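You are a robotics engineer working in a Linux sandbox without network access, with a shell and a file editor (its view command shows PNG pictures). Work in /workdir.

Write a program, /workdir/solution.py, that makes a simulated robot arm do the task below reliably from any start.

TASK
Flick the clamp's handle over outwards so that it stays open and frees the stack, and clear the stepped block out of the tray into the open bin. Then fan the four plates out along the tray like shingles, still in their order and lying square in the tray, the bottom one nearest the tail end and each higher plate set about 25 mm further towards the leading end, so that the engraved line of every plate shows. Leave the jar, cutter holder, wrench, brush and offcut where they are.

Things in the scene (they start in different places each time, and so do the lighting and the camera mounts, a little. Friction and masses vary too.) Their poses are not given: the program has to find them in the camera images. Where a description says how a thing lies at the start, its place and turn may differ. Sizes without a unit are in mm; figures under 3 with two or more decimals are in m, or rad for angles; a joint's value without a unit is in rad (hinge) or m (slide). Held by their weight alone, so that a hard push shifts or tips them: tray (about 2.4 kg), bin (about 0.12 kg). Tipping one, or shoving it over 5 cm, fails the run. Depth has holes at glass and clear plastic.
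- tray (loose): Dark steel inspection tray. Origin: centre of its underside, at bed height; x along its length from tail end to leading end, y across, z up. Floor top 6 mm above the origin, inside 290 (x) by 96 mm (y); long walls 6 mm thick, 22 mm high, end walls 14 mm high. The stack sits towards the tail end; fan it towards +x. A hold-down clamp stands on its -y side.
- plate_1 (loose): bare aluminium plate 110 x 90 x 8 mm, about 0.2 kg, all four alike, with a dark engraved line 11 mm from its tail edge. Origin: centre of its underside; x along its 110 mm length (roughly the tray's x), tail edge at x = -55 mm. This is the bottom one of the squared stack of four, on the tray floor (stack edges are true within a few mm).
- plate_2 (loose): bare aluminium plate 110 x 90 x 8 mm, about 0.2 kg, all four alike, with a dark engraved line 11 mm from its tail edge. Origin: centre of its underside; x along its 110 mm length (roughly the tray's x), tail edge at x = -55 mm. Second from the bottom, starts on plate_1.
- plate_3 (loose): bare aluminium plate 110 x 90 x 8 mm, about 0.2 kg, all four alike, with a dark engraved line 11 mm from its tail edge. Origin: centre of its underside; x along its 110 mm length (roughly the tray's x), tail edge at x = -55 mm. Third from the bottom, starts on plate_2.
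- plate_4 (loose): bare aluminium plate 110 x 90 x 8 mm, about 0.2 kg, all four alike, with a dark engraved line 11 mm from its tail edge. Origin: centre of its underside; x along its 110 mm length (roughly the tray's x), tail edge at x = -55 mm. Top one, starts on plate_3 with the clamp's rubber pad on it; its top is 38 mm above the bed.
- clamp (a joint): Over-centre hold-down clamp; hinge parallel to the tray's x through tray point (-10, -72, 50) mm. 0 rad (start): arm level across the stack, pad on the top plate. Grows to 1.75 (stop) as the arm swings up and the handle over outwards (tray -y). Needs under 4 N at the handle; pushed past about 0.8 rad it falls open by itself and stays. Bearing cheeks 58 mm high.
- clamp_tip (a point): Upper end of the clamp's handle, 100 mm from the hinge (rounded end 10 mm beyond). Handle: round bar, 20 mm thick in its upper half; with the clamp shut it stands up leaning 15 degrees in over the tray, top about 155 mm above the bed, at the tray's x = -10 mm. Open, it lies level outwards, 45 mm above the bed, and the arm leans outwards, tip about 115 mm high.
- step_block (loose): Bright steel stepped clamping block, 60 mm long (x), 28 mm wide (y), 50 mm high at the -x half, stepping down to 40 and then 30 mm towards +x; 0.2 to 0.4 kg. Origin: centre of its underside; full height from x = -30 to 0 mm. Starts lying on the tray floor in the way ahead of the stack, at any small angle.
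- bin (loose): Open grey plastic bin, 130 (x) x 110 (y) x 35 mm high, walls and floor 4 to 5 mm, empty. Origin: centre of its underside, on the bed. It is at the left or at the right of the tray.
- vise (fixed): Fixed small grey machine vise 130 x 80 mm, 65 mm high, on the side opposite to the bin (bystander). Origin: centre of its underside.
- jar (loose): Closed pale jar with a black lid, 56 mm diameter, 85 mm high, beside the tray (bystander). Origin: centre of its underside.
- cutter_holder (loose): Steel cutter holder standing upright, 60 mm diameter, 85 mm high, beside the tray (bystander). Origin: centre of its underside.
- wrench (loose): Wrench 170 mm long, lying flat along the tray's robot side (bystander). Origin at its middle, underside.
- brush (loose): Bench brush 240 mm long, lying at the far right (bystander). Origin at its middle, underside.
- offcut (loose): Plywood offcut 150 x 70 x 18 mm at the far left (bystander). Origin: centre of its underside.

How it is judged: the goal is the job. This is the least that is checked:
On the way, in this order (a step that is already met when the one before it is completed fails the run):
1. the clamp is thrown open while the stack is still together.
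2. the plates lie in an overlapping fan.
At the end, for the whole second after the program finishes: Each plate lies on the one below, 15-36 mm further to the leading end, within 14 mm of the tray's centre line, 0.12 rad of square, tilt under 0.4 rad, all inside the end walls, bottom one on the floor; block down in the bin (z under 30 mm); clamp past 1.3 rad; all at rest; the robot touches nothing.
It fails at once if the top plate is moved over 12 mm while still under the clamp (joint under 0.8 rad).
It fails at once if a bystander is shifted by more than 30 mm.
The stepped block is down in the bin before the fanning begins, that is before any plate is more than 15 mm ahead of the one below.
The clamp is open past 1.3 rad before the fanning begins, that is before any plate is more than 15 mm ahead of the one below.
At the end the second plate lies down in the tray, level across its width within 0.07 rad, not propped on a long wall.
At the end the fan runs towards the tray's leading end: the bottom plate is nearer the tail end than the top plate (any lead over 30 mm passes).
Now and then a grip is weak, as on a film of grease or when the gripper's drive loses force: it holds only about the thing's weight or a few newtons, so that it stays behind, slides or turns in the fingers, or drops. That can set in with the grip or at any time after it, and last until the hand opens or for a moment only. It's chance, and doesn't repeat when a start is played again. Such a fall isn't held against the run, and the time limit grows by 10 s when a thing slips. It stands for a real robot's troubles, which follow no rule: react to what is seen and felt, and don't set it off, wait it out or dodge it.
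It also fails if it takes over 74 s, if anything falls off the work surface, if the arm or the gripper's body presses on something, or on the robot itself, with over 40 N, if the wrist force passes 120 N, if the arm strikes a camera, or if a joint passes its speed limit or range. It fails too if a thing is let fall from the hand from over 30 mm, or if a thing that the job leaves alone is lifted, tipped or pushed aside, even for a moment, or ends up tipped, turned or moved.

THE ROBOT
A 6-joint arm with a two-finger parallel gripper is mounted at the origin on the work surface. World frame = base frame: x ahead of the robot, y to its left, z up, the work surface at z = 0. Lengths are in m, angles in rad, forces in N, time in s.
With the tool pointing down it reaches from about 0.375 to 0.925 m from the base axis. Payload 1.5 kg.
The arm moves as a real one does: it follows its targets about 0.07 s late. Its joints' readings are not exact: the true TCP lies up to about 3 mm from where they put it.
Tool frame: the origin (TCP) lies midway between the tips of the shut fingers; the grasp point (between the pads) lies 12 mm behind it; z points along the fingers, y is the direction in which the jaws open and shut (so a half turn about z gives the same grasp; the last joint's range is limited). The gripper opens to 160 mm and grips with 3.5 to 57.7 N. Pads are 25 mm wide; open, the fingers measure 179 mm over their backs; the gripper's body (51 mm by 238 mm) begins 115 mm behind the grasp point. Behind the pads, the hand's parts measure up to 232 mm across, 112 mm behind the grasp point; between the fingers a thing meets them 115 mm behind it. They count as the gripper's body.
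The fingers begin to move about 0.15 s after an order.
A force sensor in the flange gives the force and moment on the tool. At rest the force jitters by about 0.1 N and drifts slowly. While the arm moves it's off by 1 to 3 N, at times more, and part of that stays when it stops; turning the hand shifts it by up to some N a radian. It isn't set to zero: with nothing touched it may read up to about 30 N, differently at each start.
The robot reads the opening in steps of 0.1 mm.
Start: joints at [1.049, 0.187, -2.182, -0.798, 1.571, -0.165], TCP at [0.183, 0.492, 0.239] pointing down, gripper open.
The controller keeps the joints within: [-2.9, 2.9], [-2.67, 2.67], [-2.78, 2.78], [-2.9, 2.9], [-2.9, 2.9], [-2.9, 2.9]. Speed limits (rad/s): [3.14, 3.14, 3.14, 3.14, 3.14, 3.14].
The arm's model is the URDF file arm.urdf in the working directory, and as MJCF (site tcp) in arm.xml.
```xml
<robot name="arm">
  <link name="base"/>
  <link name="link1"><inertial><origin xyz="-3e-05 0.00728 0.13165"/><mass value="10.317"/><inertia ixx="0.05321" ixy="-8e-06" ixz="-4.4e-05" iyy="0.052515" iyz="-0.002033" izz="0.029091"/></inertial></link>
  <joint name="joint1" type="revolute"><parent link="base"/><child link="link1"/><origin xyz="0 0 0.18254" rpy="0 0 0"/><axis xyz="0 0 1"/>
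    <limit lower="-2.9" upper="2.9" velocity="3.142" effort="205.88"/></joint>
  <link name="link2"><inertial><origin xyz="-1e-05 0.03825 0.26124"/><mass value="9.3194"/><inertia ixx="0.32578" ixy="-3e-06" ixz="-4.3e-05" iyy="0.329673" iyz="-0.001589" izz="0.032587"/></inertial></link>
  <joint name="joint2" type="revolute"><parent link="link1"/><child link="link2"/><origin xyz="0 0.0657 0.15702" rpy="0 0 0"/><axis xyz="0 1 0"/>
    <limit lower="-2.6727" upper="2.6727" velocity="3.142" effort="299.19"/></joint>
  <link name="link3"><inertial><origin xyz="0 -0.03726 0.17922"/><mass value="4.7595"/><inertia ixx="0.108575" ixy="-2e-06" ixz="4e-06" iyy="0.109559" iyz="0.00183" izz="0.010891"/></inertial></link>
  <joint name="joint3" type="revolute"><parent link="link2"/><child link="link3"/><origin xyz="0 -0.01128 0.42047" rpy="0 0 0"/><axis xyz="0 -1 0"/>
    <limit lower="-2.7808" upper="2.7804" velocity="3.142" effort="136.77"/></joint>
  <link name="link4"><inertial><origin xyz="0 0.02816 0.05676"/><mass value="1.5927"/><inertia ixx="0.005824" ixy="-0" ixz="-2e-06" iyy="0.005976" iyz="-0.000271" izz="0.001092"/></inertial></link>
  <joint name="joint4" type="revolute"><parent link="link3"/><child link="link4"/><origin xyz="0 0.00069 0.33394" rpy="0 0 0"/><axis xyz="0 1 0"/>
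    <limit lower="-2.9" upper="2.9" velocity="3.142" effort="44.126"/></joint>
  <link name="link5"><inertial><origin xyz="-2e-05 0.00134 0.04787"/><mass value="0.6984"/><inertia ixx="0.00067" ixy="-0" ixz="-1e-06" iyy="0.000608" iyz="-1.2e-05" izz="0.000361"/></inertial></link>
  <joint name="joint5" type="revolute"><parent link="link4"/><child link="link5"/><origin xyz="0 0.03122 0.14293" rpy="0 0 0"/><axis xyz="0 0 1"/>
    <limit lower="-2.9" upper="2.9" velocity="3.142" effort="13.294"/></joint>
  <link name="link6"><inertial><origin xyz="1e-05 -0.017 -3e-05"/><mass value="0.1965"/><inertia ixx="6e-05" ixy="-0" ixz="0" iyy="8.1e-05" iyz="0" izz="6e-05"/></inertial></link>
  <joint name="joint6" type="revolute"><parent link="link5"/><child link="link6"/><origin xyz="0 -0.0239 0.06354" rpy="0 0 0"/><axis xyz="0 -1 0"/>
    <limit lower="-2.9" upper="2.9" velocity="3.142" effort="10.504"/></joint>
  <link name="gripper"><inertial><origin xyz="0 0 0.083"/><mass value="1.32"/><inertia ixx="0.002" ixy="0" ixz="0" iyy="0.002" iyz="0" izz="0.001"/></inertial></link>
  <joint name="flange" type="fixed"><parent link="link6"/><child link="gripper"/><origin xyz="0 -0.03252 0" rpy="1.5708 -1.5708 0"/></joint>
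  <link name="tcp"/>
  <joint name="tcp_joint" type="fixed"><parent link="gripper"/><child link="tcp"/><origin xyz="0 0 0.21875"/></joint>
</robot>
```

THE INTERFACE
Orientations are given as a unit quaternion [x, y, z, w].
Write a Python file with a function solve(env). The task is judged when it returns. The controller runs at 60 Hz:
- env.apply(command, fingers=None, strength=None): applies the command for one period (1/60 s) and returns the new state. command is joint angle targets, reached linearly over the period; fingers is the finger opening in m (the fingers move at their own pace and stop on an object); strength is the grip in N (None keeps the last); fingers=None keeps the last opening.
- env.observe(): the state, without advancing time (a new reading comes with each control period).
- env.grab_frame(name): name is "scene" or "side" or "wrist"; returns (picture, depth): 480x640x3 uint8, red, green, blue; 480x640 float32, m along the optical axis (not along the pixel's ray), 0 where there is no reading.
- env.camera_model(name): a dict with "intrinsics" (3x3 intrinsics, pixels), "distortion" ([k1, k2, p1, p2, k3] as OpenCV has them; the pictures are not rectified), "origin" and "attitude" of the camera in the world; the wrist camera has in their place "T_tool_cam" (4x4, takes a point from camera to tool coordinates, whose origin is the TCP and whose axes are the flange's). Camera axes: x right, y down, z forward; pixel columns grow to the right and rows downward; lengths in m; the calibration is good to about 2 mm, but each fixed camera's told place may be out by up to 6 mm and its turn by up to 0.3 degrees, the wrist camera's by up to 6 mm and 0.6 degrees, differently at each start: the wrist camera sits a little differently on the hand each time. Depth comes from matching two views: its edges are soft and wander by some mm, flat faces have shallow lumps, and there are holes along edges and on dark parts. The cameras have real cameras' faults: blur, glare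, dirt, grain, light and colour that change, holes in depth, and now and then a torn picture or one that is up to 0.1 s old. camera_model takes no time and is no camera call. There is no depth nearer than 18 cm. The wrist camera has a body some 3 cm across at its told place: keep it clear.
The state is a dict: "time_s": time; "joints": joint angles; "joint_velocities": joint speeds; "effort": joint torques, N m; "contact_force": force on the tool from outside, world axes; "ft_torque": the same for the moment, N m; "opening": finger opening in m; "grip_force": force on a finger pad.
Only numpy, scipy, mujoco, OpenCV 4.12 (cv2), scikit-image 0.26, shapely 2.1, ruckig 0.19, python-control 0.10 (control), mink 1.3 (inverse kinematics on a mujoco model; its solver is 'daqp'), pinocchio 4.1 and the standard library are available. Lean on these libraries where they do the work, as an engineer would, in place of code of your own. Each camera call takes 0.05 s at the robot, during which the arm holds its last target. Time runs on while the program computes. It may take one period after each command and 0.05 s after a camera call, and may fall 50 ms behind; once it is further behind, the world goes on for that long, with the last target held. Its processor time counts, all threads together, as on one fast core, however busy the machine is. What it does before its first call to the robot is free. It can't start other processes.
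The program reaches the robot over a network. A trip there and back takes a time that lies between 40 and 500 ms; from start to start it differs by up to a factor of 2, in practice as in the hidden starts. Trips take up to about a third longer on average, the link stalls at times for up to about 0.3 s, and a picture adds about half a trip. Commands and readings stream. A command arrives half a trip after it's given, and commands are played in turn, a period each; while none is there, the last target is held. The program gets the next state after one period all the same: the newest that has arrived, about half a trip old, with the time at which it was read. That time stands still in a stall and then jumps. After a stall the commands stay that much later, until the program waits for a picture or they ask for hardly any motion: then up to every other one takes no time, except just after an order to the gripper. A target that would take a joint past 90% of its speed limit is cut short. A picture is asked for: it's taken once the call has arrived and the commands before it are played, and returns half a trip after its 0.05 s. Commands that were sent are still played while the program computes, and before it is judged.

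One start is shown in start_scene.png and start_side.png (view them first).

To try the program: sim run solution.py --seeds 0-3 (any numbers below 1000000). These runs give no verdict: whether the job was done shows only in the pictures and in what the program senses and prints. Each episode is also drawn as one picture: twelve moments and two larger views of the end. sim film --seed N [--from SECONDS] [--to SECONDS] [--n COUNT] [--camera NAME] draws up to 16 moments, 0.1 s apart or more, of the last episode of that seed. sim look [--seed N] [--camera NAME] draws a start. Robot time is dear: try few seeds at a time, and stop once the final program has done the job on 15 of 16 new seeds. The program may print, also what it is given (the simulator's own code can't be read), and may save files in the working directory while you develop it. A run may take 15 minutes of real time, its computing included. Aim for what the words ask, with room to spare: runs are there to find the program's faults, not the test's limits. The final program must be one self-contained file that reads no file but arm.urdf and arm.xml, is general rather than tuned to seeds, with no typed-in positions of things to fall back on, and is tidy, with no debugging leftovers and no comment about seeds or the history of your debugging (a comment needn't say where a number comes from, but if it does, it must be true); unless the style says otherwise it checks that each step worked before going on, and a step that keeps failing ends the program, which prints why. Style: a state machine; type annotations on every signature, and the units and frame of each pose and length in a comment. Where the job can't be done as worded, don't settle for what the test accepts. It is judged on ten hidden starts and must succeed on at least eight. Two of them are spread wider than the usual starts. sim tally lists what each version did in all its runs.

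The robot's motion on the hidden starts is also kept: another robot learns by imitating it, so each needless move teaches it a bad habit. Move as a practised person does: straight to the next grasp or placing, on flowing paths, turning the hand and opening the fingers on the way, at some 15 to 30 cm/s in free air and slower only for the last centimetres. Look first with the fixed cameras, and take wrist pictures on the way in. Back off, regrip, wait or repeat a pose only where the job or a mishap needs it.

View /workdir/start_scene.png

View /workdir/start_side.png

```bash
cd /workdir; ls -la; cat arm.xml; sim --help; nproc; python -V
```

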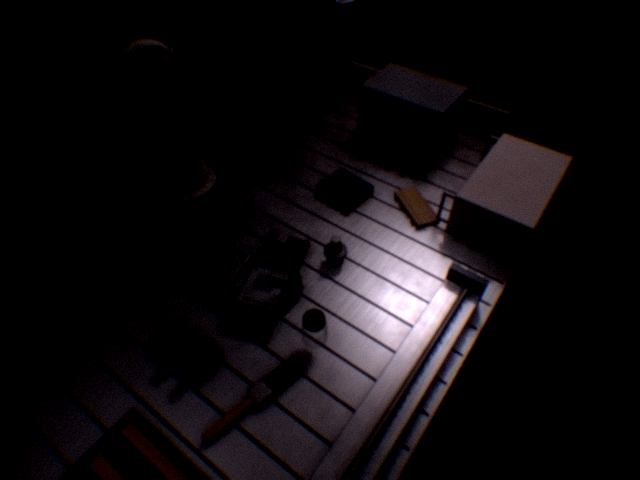

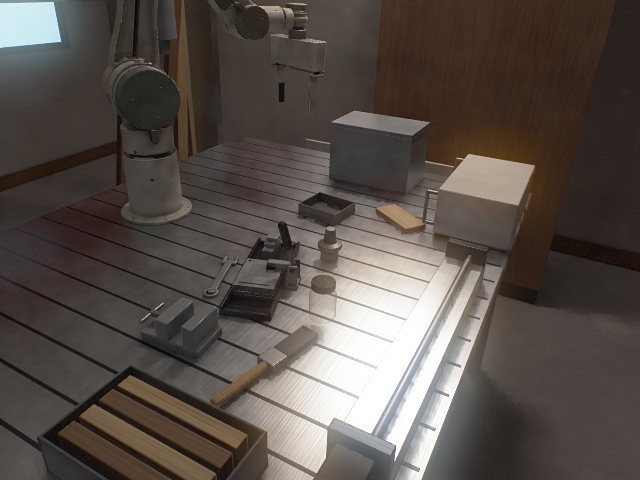

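```text
total 628
drwxr-xr-x  3 agent agent   4096 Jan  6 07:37 .
drwxr-xr-x 23 root  root    4096 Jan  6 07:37 ..
-rw-r--r--  1 agent agent   3054 Jan  1  1970 arm.urdf
-rw-r--r--  1 agent agent   2090 Jan  1  1970 arm.xml
drwxr-xr-x  2 agent agent   4096 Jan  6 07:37 pics
-rw-r--r--  1 agent agent 183543 Jan  1  1970 start_scene.png
-rw-r--r--  1 agent agent 437220 Jan  1  1970 start_side.png
<mujoco model="arm">
  <compiler angle="radian" eulerseq="XYZ"/>
  <worldbody>
    <body name="link1" pos="0 0 0.18254" euler="0 0 0">
      <joint name="joint1" axis="0 0 1" range="-2.9 2.9" armature="4.97"/>
      <inertial pos="-3e-05 0.00728 0.13165" mass="10.317" fullinertia="0.05321 0.052515 0.029091 -8e-06 -4.4e-05 -0.002033"/>
      <body name="link2" pos="0 0.0657 0.15702" euler="0 0 0">
        <joint name="joint2" axis="0 1 0" range="-2.6727 2.6727" armature="8.31"/>
        <inertial pos="-1e-05 0.03825 0.26124" mass="9.3194" fullinertia="0.32578 0.329673 0.032587 -3e-06 -4.3e-05 -0.001589"/>
        <body name="link3" pos="0 -0.01128 0.42047" euler="0 0 0">
          <joint name="joint3" axis="0 -1 0" range="-2.7808 2.7804" armature="2.73"/>
          <inertial pos="0 -0.03726 0.17922" mass="4.7595" fullinertia="0.108575 0.109559 0.010891 -2e-06 4e-06 0.00183"/>
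          <body name="link4" pos="0 0.00069 0.33394" euler="0 0 0">
            <joint name="joint4" axis="0 1 0" range="-2.9 2.9" armature="0.348"/>
            <inertial pos="0 0.02816 0.05676" mass="1.5927" fullinertia="0.005824 0.005976 0.001092 -0 -2e-06 -0.000271"/>
            <body name="link5" pos="0 0.03122 0.14293" euler="0 0 0">
              <joint name="joint5" axis="0 0 1" range="-2.9 2.9" armature="0.0732"/>
              <inertial pos="-2e-05 0.00134 0.04787" mass="0.6984" fullinertia="0.00067 0.000608 0.000361 -0 -1e-06 -1.2e-05"/>
              <body name="link6" pos="0 -0.0239 0.06354" euler="0 0 0">
                <joint name="joint6" axis="0 -1 0" range="-2.9 2.9" armature="0.0437"/>
                <inertial pos="1e-05 -0.017 -3e-05" mass="0.1965" fullinertia="6e-05 8.1e-05 6e-05 -0 0 0"/>
                <body name="gripper" pos="0 -0.03252 0" euler="1.5708 -1.5708 0">
                  <inertial pos="0 0 0.083" mass="1.32" diaginertia="0.002 0.002 0.001"/>
                  <site name="tcp" pos="0 0 0.21875"/>
                </body>
              </body>
            </body>
          </body>
        </body>
      </body>
    </body>
  </worldbody>
</mujoco>usage: sim [-h] {run,look,film,tally} ...

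positional arguments:
  {run,look,film,tally}

options:
  -h, --help            show this help message and exit
4
Python 3.13.15
```

```bash
cd /workdir; sim run --help; sim look --help; sim film --help; sim tally --help; ls pics; python -c "import matplotlib; print(matplotlib.__version__)"; pip list 2>/dev/null
```

```text
usage: sim run [-h] [--seeds SEEDS] [--film] program

positional arguments:
  program

options:
  -h, --help     show this help message and exit
  --seeds SEEDS
  --film
usage: sim look [-h] [--seed SEED] [--camera CAMERA]

options:
  -h, --help       show this help message and exit
  --seed SEED
  --camera CAMERA
usage: sim film [-h] [--seed SEED] [--from START] [--to STOP] [--n N]
                [--camera CAMERA]

options:
  -h, --help       show this help message and exit
  --seed SEED
  --from START
  --to STOP
  --n N
  --camera CAMERA
usage: sim tally [-h] [program]

positional arguments:
  program

options:
  -h, --help  show this help message and exit
3.11.2
```

```bash
cd /workdir; for s in 1 2 3; do sim look --seed $s --camera side; done; sim look --seed 1 --camera wrist;  sim look --seed 1 --camera scene; ls pics
```

```text
picture: /workdir/pics/look_1.png
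picture: /workdir/pics/look_2.png
picture: /workdir/pics/look_3.png
picture: /workdir/pics/look_4.png
picture: /workdir/pics/look_5.png
look_1.png
look_2.png
look_3.png
look_4.png
look_5.png
```

```bash
cd /workdir; mkdir -p dev data; cat > dev/probe0.py <<'E'
import numpy as np, pickle, time
def solve(env):
    s=env.observe(); print(s)
    out={'s':s}
    for n in ('scene','side','wrist'):
        out[n+'_m']=env.camera_model(n); print(n,out[n+'_m'])
        out[n]=[]
        for k in range(2):
            out[n].append(env.grab_frame(n)); print(env.observe()['time_s'])
    tag='%d'%(abs(out['side_m']['origin'][0])*1e6)
    pickle.dump(out,open('data/p0_%d.pkl'%int(time.time()*1000),'wb'))
E
sim run dev/probe0.py --seeds 0-5; ls data
python -c "
import cv2,numpy as np
im=[cv2.imread(f'pics/look_{i}.png') for i in range(1,6)];print([i.shape for i in im])
cv2.imwrite('dev/v.png',np.vstack([np.hstack(im[:2]),np.hstack(im[2:4])]))"
```

View /workdir/dev/v.png

```text
seed 0: ran (2.21 s)
  peaks (forces smoothed over 0.04 s; joint_speed as a share of its limit): {'wrist_N': 0.12, 'joint_speed': 0.0}
  printed:
    {'time_s': 0.0, 'joints': array([ 1.04878997,  0.18706554, -2.18968378, -0.79192602,  1.57080707,
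           -0.16520389]), 'joint_velocities': array([ 2.89609405e-04,  5.27634236e-05, -2.19855003e-03,  8.98389282e-04,
           -1.73227596e-03, -4.36749815e-04]), 'effort': array([-1.04123488e-01, -3.45936973e+01,  1.96793540e+01, -4.99872647e+00,
            1.64959295e-03,  5.41071798e-04]), 'contact_force': array([ 3.04667501,  5.69103106, -9.52197175]), 'ft_torque': array([ 0.14115284, -0.18101103, -0.06150866]), 'grip_force': 0.0, 'opening': 0.15990000000000001}
    scene {'intrinsics': array([[429.8,   0. , 320.5],
           [  0. , 429.6, 239.9],
           [  0. ,   0. ,   1. ]]), 'distortion': array([-0.028 ,  0.0185,  0.    ,  0.    ,  0.    ]), 'origin': array([ 0.95654127, -0.57543832,  0.90131435]), 'attitude': array([ 0.88398877,  0.30709681, -0.11508494, -0.33318292])}
    0.1167
    0.2583
    side {'intrinsics': array([[489.59,   0.  , 316.41],
           [  0.  , 489.59, 217.19],
           [  0.  ,   0.  ,   1.  ]]), 'distortion': array([0., 0., 0., 0., 0.]), 'origin': array([ 1.00634909, -0.95175199,  0.59943671]), 'attitude': array([ 0.82049751,  0.20337606, -0.12244527, -0.52002805])}
    0.45
    0.5833
    wrist {'intrinsics': array([[267.92,   0.  , 319.62],
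           [  0.  , 287.12, 237.62],
           [  0.  ,   0.  ,   1.  ]]), 'distortion': array([0., 0., 0., 0., 0.]), 'T_tool_cam': array([[ 6.14360105e-04, -9.74571296e-01, -2.24076799e-01,
             7.04306074e-02],
           [ 9.99999572e-01,  4.43577096e-04,  8.12499721e-04,
             1.39678996e-02],
           [-6.92443570e-04, -2.24077202e-01,  9.74571151e-01,
            -1.99439782e-01],
           [ 0.00000000e+00,  0.00000000e+00,  0.00000000e+00,
             1.00000000e+00]])}
    0.7167
    0.8833
seed 1: ran (1.98 s)
  peaks (forces smoothed over 0.04 s; joint_speed as a share of its limit): {'wrist_N': 0.12, 'joint_speed': 0.0}
  printed:
    {'time_s': 0.0, 'joints': array([ 1.04879229,  0.18706766, -2.18968701, -0.79192832,  1.57080773,
           -0.16519776]), 'joint_velocities': array([-0.00059111,  0.00067361, -0.00201071,  0.00137544,  0.00071849,
            0.00067452]), 'effort': array([-1.03099630e-01, -3.45998886e+01,  1.96816908e+01, -4.99802531e+00,
            6.86694374e-03,  3.04924305e-03]), 'contact_force': array([ 0.80199226, -5.54283936, -2.45853712]), 'ft_torque': array([-0.04738291,  0.03052107, -0.06203025]), 'grip_force': 0.0, 'opening': 0.15990000000000001}
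    scene {'intrinsics': array([[429.8,   0. , 320.5],
           [  0. , 429.6, 239.9],
           [  0. ,   0. ,   1. ]]), 'distortion': array([-0.028 ,  0.0185,  0.    ,  0.    ,  0.    ]), 'origin': array([ 0.95933469, -0.59685208,  0.86293978]), 'attitude': array([ 0.87953186,  0.2981722 , -0.11542082, -0.35241323])}
    0.0917
    0.2
    side {'intrinsics': array([[489.59,   0.  , 316.41],
           [  0.  , 489.59, 217.19],
           [  0.  ,   0.  ,   1.  ]]), 'distortion': array([0., 0., 0., 0., 0.]), 'origin': array([ 1.00591579, -0.93742309,  0.61385506]), 'attitude': array([ 0.82804203,  0.18843589, -0.13157354, -0.51139683])}
    0.325
    0.4333
    wrist {'intrinsics': array([[267.92,   0.  , 319.62],
           [  0.  , 287.12, 237.62],
           [  0.  ,   0.  ,   1.  ]]), 'distortion': array([0., 0., 0., 0., 0.]), 'T_tool_cam': array([[ 6.14360105e-04, -9.74571296e-01, -2.24076799e-01,
             7.04303650e-02],
           [ 9.99999572e-01,  4.43577096e-04,  8.12499721e-04,
             1.39720654e-02],
           [-6.92443570e-04, -2.24077202e-01,  9.74571151e-01,
            -1.99432292e-01],
           [ 0.00000000e+00,  0.00000000e+00,  0.00000000e+00,
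             1.00000000e+00]])}
    0.55
    0.6667
seed 2: ran (2.12 s)
  peaks (forces smoothed over 0.04 s; joint_speed as a share of its limit): {'wrist_N': 0.12, 'joint_speed': 0.0}
  printed:
    {'time_s': 0.0, 'joints': array([ 1.04879541,  0.18706774, -2.18968552, -0.79192623,  1.5708052 ,
           -0.1651959 ]), 'joint_velocities': array([-0.00074993, -0.00012156, -0.00011324,  0.00188796,  0.00010138,
           -0.00137323]), 'effort': array([-1.04106526e-01, -3.46040504e+01,  1.96791695e+01, -4.99882060e+00,
            2.07800744e-03, -4.74850187e-03]), 'contact_force': array([-0.2292643 , -2.01563211, -8.20274565]), 'ft_torque': array([ 0.07297352,  0.11250957, -0.02761321]), 'grip_force': 0.0, 'opening': 0.15990000000000001}
    scene {'intrinsics': array([[429.8,   0. , 320.5],
           [  0. , 429.6, 239.9],
           [  0. ,   0. ,   1. ]]), 'distortion': array([-0.028 ,  0.0185,  0.    ,  0.    ,  0.    ]), 'origin': array([ 0.97584959, -0.5692814 ,  0.8870836 ]), 'attitude': array([ 0.88468382,  0.30629552, -0.12279831, -0.3292995 ])}
    0.2167
    0.3333
    side {'intrinsics': array([[489.59,   0.  , 316.41],
           [  0.  , 489.59, 217.19],
           [  0.  ,   0.  ,   1.  ]]), 'distortion': array([0., 0., 0., 0., 0.]), 'origin': array([ 1.00218923, -0.93349184,  0.63561171]), 'attitude': array([ 0.83157667,  0.2072976 , -0.11706569, -0.50180033])}
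    0.4417
    0.5667
    wrist {'intrinsics': array([[267.92,   0.  , 319.62],
           [  0.  , 287.12, 237.62],
           [  0.  ,   0.  ,   1.  ]]), 'distortion': array([0., 0., 0., 0., 0.]), 'T_tool_cam': array([[ 6.14360105e-04, -9.74571296e-01, -2.24076799e-01,
             7.04414378e-02],
           [ 9.99999572e-01,  4.43577096e-04,  8.12499721e-04,
             1.39784396e-02],
           [-6.92443570e-04, -2.24077202e-01,  9.74571151e-01,
            -1.99424721e-01],
           [ 0.00000000e+00,  0.00000000e+00,  0.00000000e+00,
             1.00000000e+00]])}
    0.675
    0.8
seed 3: ran (2.1 s)
  peaks (forces smoothed over 0.04 s; joint_speed as a share of its limit): {'wrist_N': 0.12, 'joint_speed': 0.0}
  printed:
    {'time_s': 0.0, 'joints': array([ 1.04879316,  0.18706732, -2.18968784, -0.7919265 ,  1.57081085,
           -0.16519898]), 'joint_velocities': array([-0.00095967,  0.00108544, -0.00078376,  0.00214149, -0.00092193,
           -0.00107415]), 'effort': array([-1.08058200e-01, -3.46110427e+01,  1.96781058e+01, -4.99352362e+00,
            4.30599638e-03, -2.02457994e-03]), 'contact_force': array([2.72189537, 0.0720601 , 0.41631696]), 'ft_torque': array([-0.00753141, -0.03517943, -0.00944804]), 'grip_force': 0.0, 'opening': 0.15990000000000001}
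    scene {'intrinsics': array([[429.8,   0. , 320.5],
           [  0. , 429.6, 239.9],
           [  0. ,   0. ,   1. ]]), 'distortion': array([-0.028 ,  0.0185,  0.    ,  0.    ,  0.    ]), 'origin': array([ 0.97507343, -0.58472213,  0.88835849]), 'attitude': array([ 0.88287512,  0.30870917, -0.11871814, -0.33337094])}
    0.1083
    0.2417
    side {'intrinsics': array([[489.59,   0.  , 316.41],
           [  0.  , 489.59, 217.19],
           [  0.  ,   0.  ,   1.  ]]), 'distortion': array([0., 0., 0., 0., 0.]), 'origin': array([ 0.98589553, -0.92789765,  0.60013226]), 'attitude': array([ 0.82195228,  0.20428951, -0.1242168 , -0.51694336])}
    0.375
    0.5
    wrist {'intrinsics': array([[267.92,   0.  , 319.62],
           [  0.  , 287.12, 237.62],
           [  0.  ,   0.  ,   1.  ]]), 'distortion': array([0., 0., 0., 0., 0.]), 'T_tool_cam': array([[ 6.14360105e-04, -9.74571296e-01, -2.24076799e-01,
             7.04332964e-02],
           [ 9.99999572e-01,  4.43577096e-04,  8.12499721e-04,
             1.39710497e-02],
           [-6.92443570e-04, -2.24077202e-01,  9.74571151e-01,
            -1.99435156e-01],
           [ 0.00000000e+00,  0.00000000e+00,  0.00000000e+00,
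             1.00000000e+00]])}
    0.6417
    0.775
seed 4: ran (2.32 s)
  peaks (forces smoothed over 0.04 s; joint_speed as a share of its limit): {'wrist_N': 0.12, 'joint_speed': 0.0}
  printed:
    {'time_s': 0.0, 'joints': array([ 1.04879284,  0.18706776, -2.18968617, -0.79192464,  1.57080821,
           -0.16519914]), 'joint_velocities': array([-0.00048646,  0.00075069, -0.0012854 ,  0.00085996, -0.00125816,
           -0.0001338 ]), 'effort': array([-1.04929925e-01, -3.46077137e+01,  1.96780846e+01, -4.99694826e+00,
           -2.14442045e-03, -3.93116963e-03]), 'contact_force': array([-6.86831801, -0.64996013, -2.03416063]), 'ft_torque': array([ 0.00565857,  0.20982249, -0.06309916]), 'grip_force': 0.0, 'opening': 0.15990000000000001}
    scene {'intrinsics': array([[429.8,   0. , 320.5],
           [  0. , 429.6, 239.9],
           [  0. ,   0. ,   1. ]]), 'distortion': array([-0.028 ,  0.0185,  0.    ,  0.    ,  0.    ]), 'origin': array([ 0.97264476, -0.55963925,  0.88799884]), 'attitude': array([ 0.87706656,  0.31265922, -0.1268306 , -0.34192463])}
    0.1333
    0.3
    side {'intrinsics': array([[489.59,   0.  , 316.41],
           [  0.  , 489.59, 217.19],
           [  0.  ,   0.  ,   1.  ]]), 'distortion': array([0., 0., 0., 0., 0.]), 'origin': array([ 1.02154899, -0.96456621,  0.62839786]), 'attitude': array([ 0.81939428,  0.21482969, -0.13303157, -0.51453263])}
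    0.475
    0.65
    wrist {'intrinsics': array([[267.92,   0.  , 319.62],
           [  0.  , 287.12, 237.62],
           [  0.  ,   0.  ,   1.  ]]), 'distortion': array([0., 0., 0., 0., 0.]), 'T_tool_cam': array([[ 6.14360105e-04, -9.74571296e-01, -2.24076799e-01,
             7.04268475e-02],
           [ 9.99999572e-01,  4.43577096e-04,  8.12499721e-04,
             1.39716804e-02],
           [-6.92443570e-04, -2.24077202e-01,  9.74571151e-01,
            -1.99431700e-01],
           [ 0.00000000e+00,  0.00000000e+00,  0.00000000e+00,
             1.00000000e+00]])}
    0.8167
    0.9833
seed 5: ran (2.38 s)
  peaks (forces smoothed over 0.04 s; joint_speed as a share of its limit): {'wrist_N': 0.12, 'joint_speed': 0.0}
  printed:
    {'time_s': 0.0, 'joints': array([ 1.04879334,  0.1870653 , -2.18968678, -0.79193003,  1.57080865,
           -0.16520205]), 'joint_velocities': array([-1.18898366e-06,  1.79322288e-03, -1.54405152e-03,  2.91721142e-04,
           -2.77808469e-04, -4.56774485e-04]), 'effort': array([-1.04462908e-01, -3.46163671e+01,  1.96733556e+01, -4.99477211e+00,
           -3.41162617e-03,  8.50616006e-04]), 'contact_force': array([ 1.23378899, -6.66886494, -1.32873727]), 'ft_torque': array([-0.40991995, -0.13442202,  0.27850547]), 'grip_force': 0.0, 'opening': 0.15990000000000001}
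    scene {'intrinsics': array([[429.8,   0. , 320.5],
           [  0. , 429.6, 239.9],
           [  0. ,   0. ,   1. ]]), 'distortion': array([-0.028 ,  0.0185,  0.    ,  0.    ,  0.    ]), 'origin': array([ 0.96287294, -0.58764316,  0.88718803]), 'attitude': array([ 0.88211652,  0.3055931 , -0.11081329, -0.34088667])}
    0.1
    0.4583
    side {'intrinsics': array([[489.59,   0.  , 316.41],
           [  0.  , 489.59, 217.19],
           [  0.  ,   0.  ,   1.  ]]), 'distortion': array([0., 0., 0., 0., 0.]), 'origin': array([ 0.98894092, -0.94073408,  0.61930013]), 'attitude': array([ 0.82443151,  0.18854774, -0.13128303, -0.51723032])}
    0.6083
    0.7667
    wrist {'intrinsics': array([[267.92,   0.  , 319.62],
           [  0.  , 287.12, 237.62],
           [  0.  ,   0.  ,   1.  ]]), 'distortion': array([0., 0., 0., 0., 0.]), 'T_tool_cam': array([[ 6.14360105e-04, -9.74571296e-01, -2.24076799e-01,
             7.04417812e-02],
           [ 9.99999572e-01,  4.43577096e-04,  8.12499721e-04,
             1.39758474e-02],
           [-6.92443570e-04, -2.24077202e-01,  9.74571151e-01,
            -1.99429535e-01],
           [ 0.00000000e+00,  0.00000000e+00,  0.00000000e+00,
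             1.00000000e+00]])}
    0.9
    1.05
6 run
p0_1799221090604.pkl
p0_1799221091034.pkl
p0_1799221091234.pkl
p0_1799221092060.pkl
p0_1799221097036.pkl
p0_1799221097148.pkl
[(480, 640, 3), (480, 640, 3), (480, 640, 3), (480, 640, 3), (480, 640, 3)]
```

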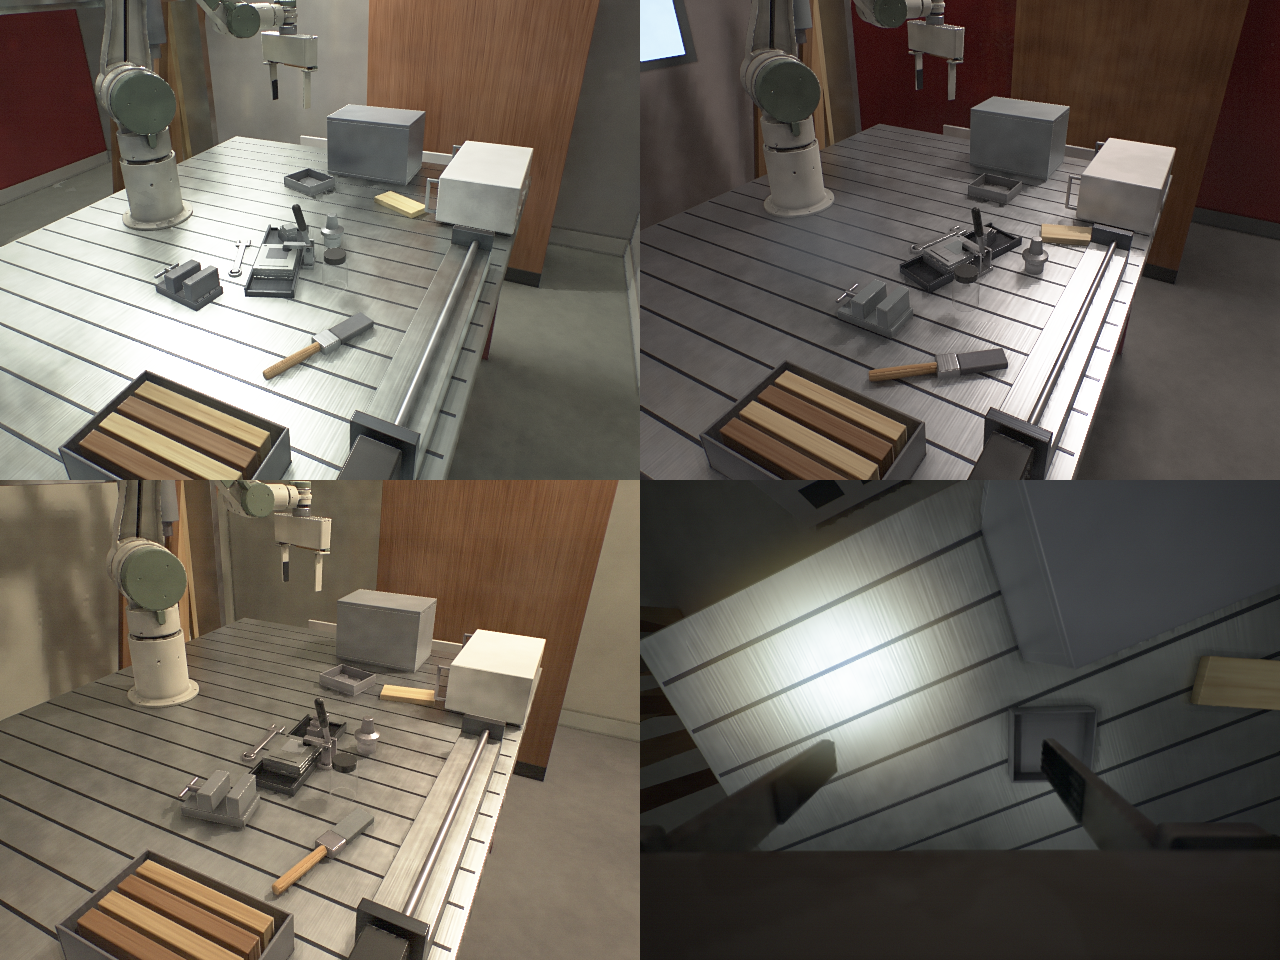

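```bash
cd /workdir; cat > dev/util.py <<'E'
import numpy as np, cv2, pickle, glob
from scipy.spatial.transform import Rotation as Rot
import matplotlib; matplotlib.use('Agg'); import matplotlib.pyplot as plt
def cloud(m,d,T=None):
    u,v=np.meshgrid(np.arange(640.),np.arange(480.))
    xy=cv2.undistortPoints(np.stack([u,v],-1).reshape(-1,1,2),m['intrinsics'],m['distortion']).reshape(480,640,2)
    P=np.dstack([xy*d[...,None],d])
    if T is None: R=Rot.from_quat(m['attitude']).as_matrix(); o=m['origin']
    else: T=T@m['T_tool_cam']; R=T[:3,:3]; o=T[:3,3]
    return P@R.T+o
E
cat > dev/v1.py <<'E'
from util import *
fs=sorted(glob.glob('../data/p0_*'))
fig,ax=plt.subplots(2,4,figsize=(20,14))
for i,f in enumerate(fs[:4]):
    D=pickle.load(open(f,'rb'))
    for j,n in enumerate(('scene','side')):
        d=D[n][0][1]; P=cloud(D[n+'_m'],d)[d>0]
        P=P[(P[:,0]>.2)&(P[:,0]<.95)&(abs(P[:,1])<.55)]; P=P[np.argsort(P[:,2])]
        ax[j,i].scatter(P[:,0],P[:,1],c=P[:,2],s=3,vmin=-.01,vmax=.1,cmap='turbo'); ax[j,i].set_aspect('equal')
plt.tight_layout(); plt.savefig('v.png',dpi=90)
E
cd dev; python v1.py
```

View /workdir/dev/v.png

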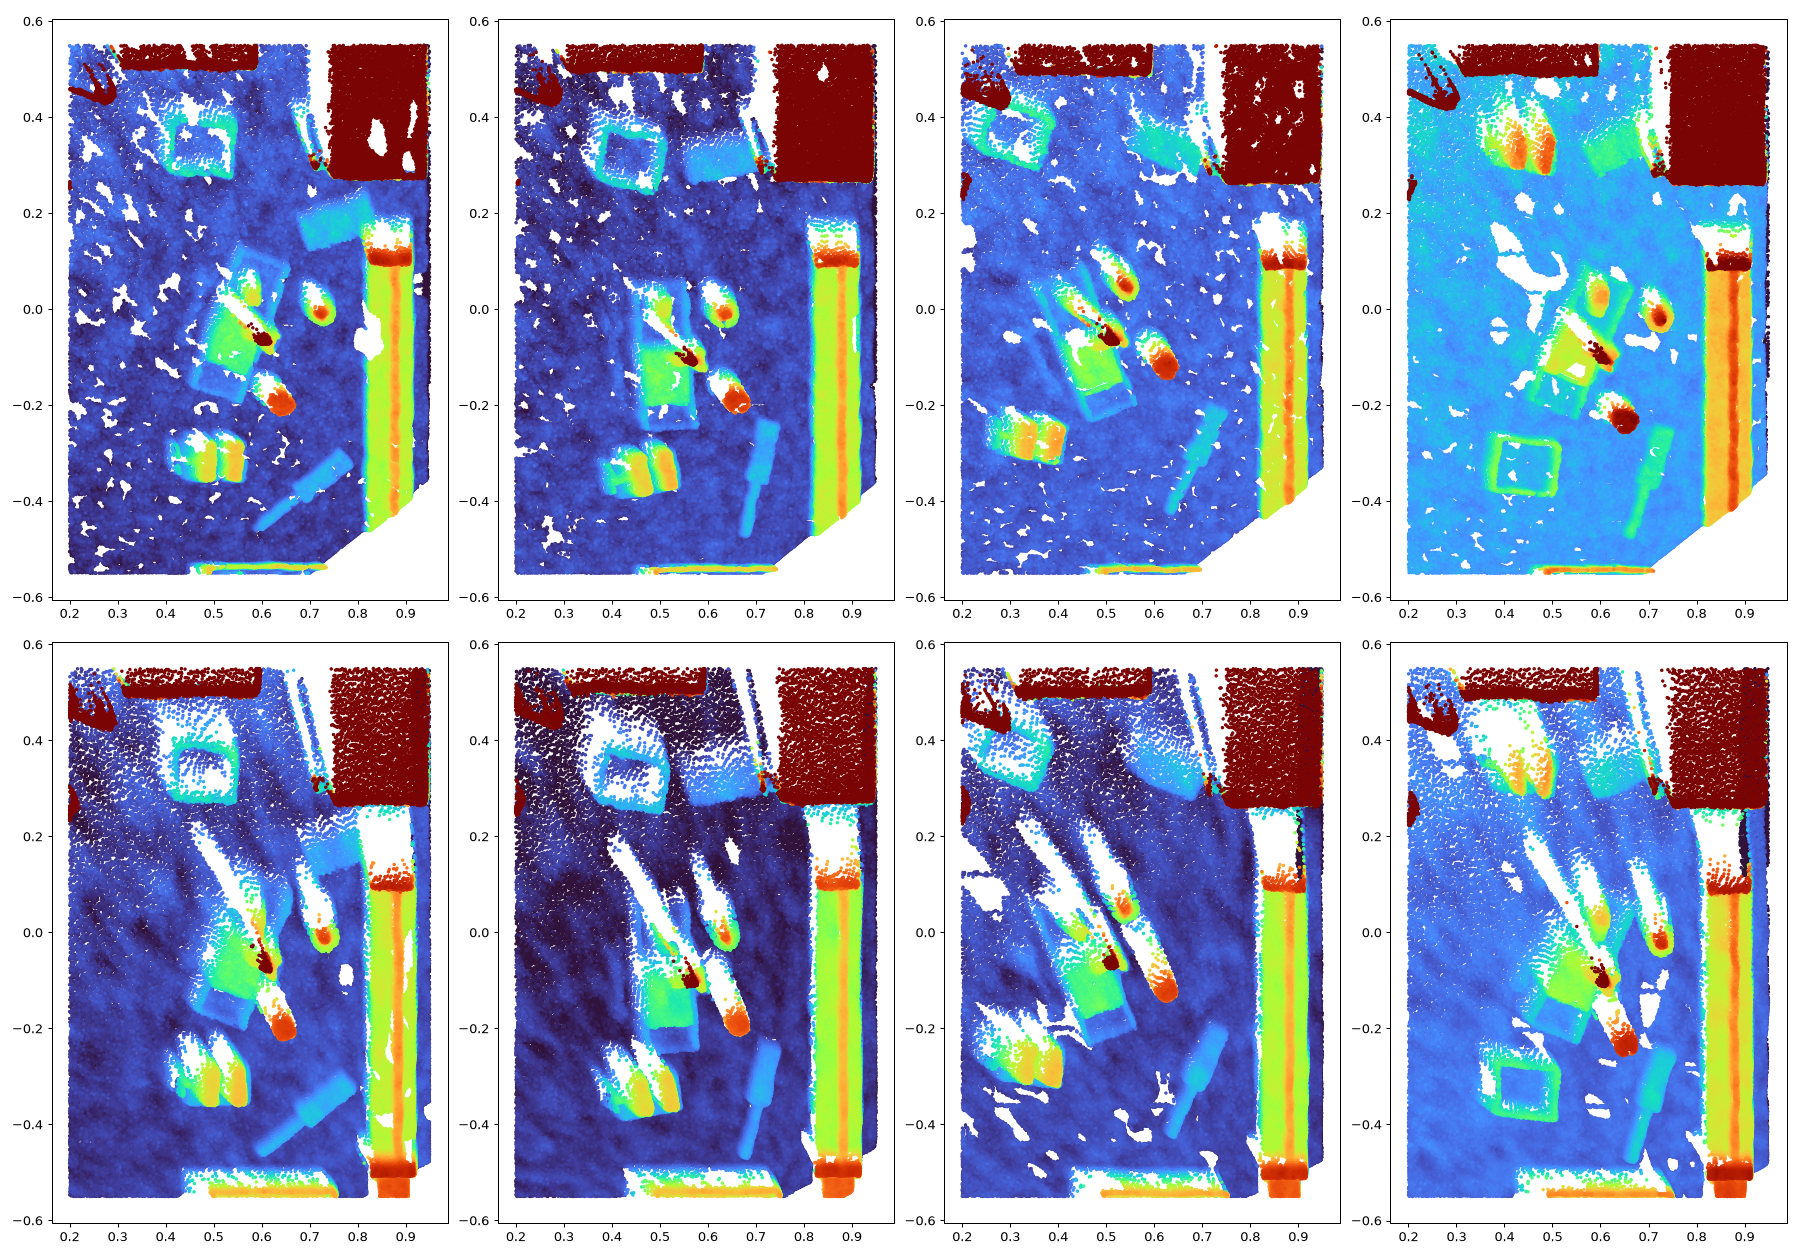

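```bash
cd /workdir/dev; cat > v2.py <<'E'
from util import *
fs=sorted(glob.glob('../data/p0_*'))
fig,ax=plt.subplots(4,3,figsize=(20,17))
for i,f in enumerate(fs):
    D=pickle.load(open(f,'rb'))
    im,d=D['wrist'][0]
    r,c=divmod(i,3)
    ax[2*r,c].imshow(im); ax[2*r+1,c].imshow(np.where(d>0,d,np.nan),vmin=.17,vmax=.5,cmap='turbo')
plt.tight_layout(); plt.savefig('v.png',dpi=90)
E
python v2.py
```

View /workdir/dev/v.png

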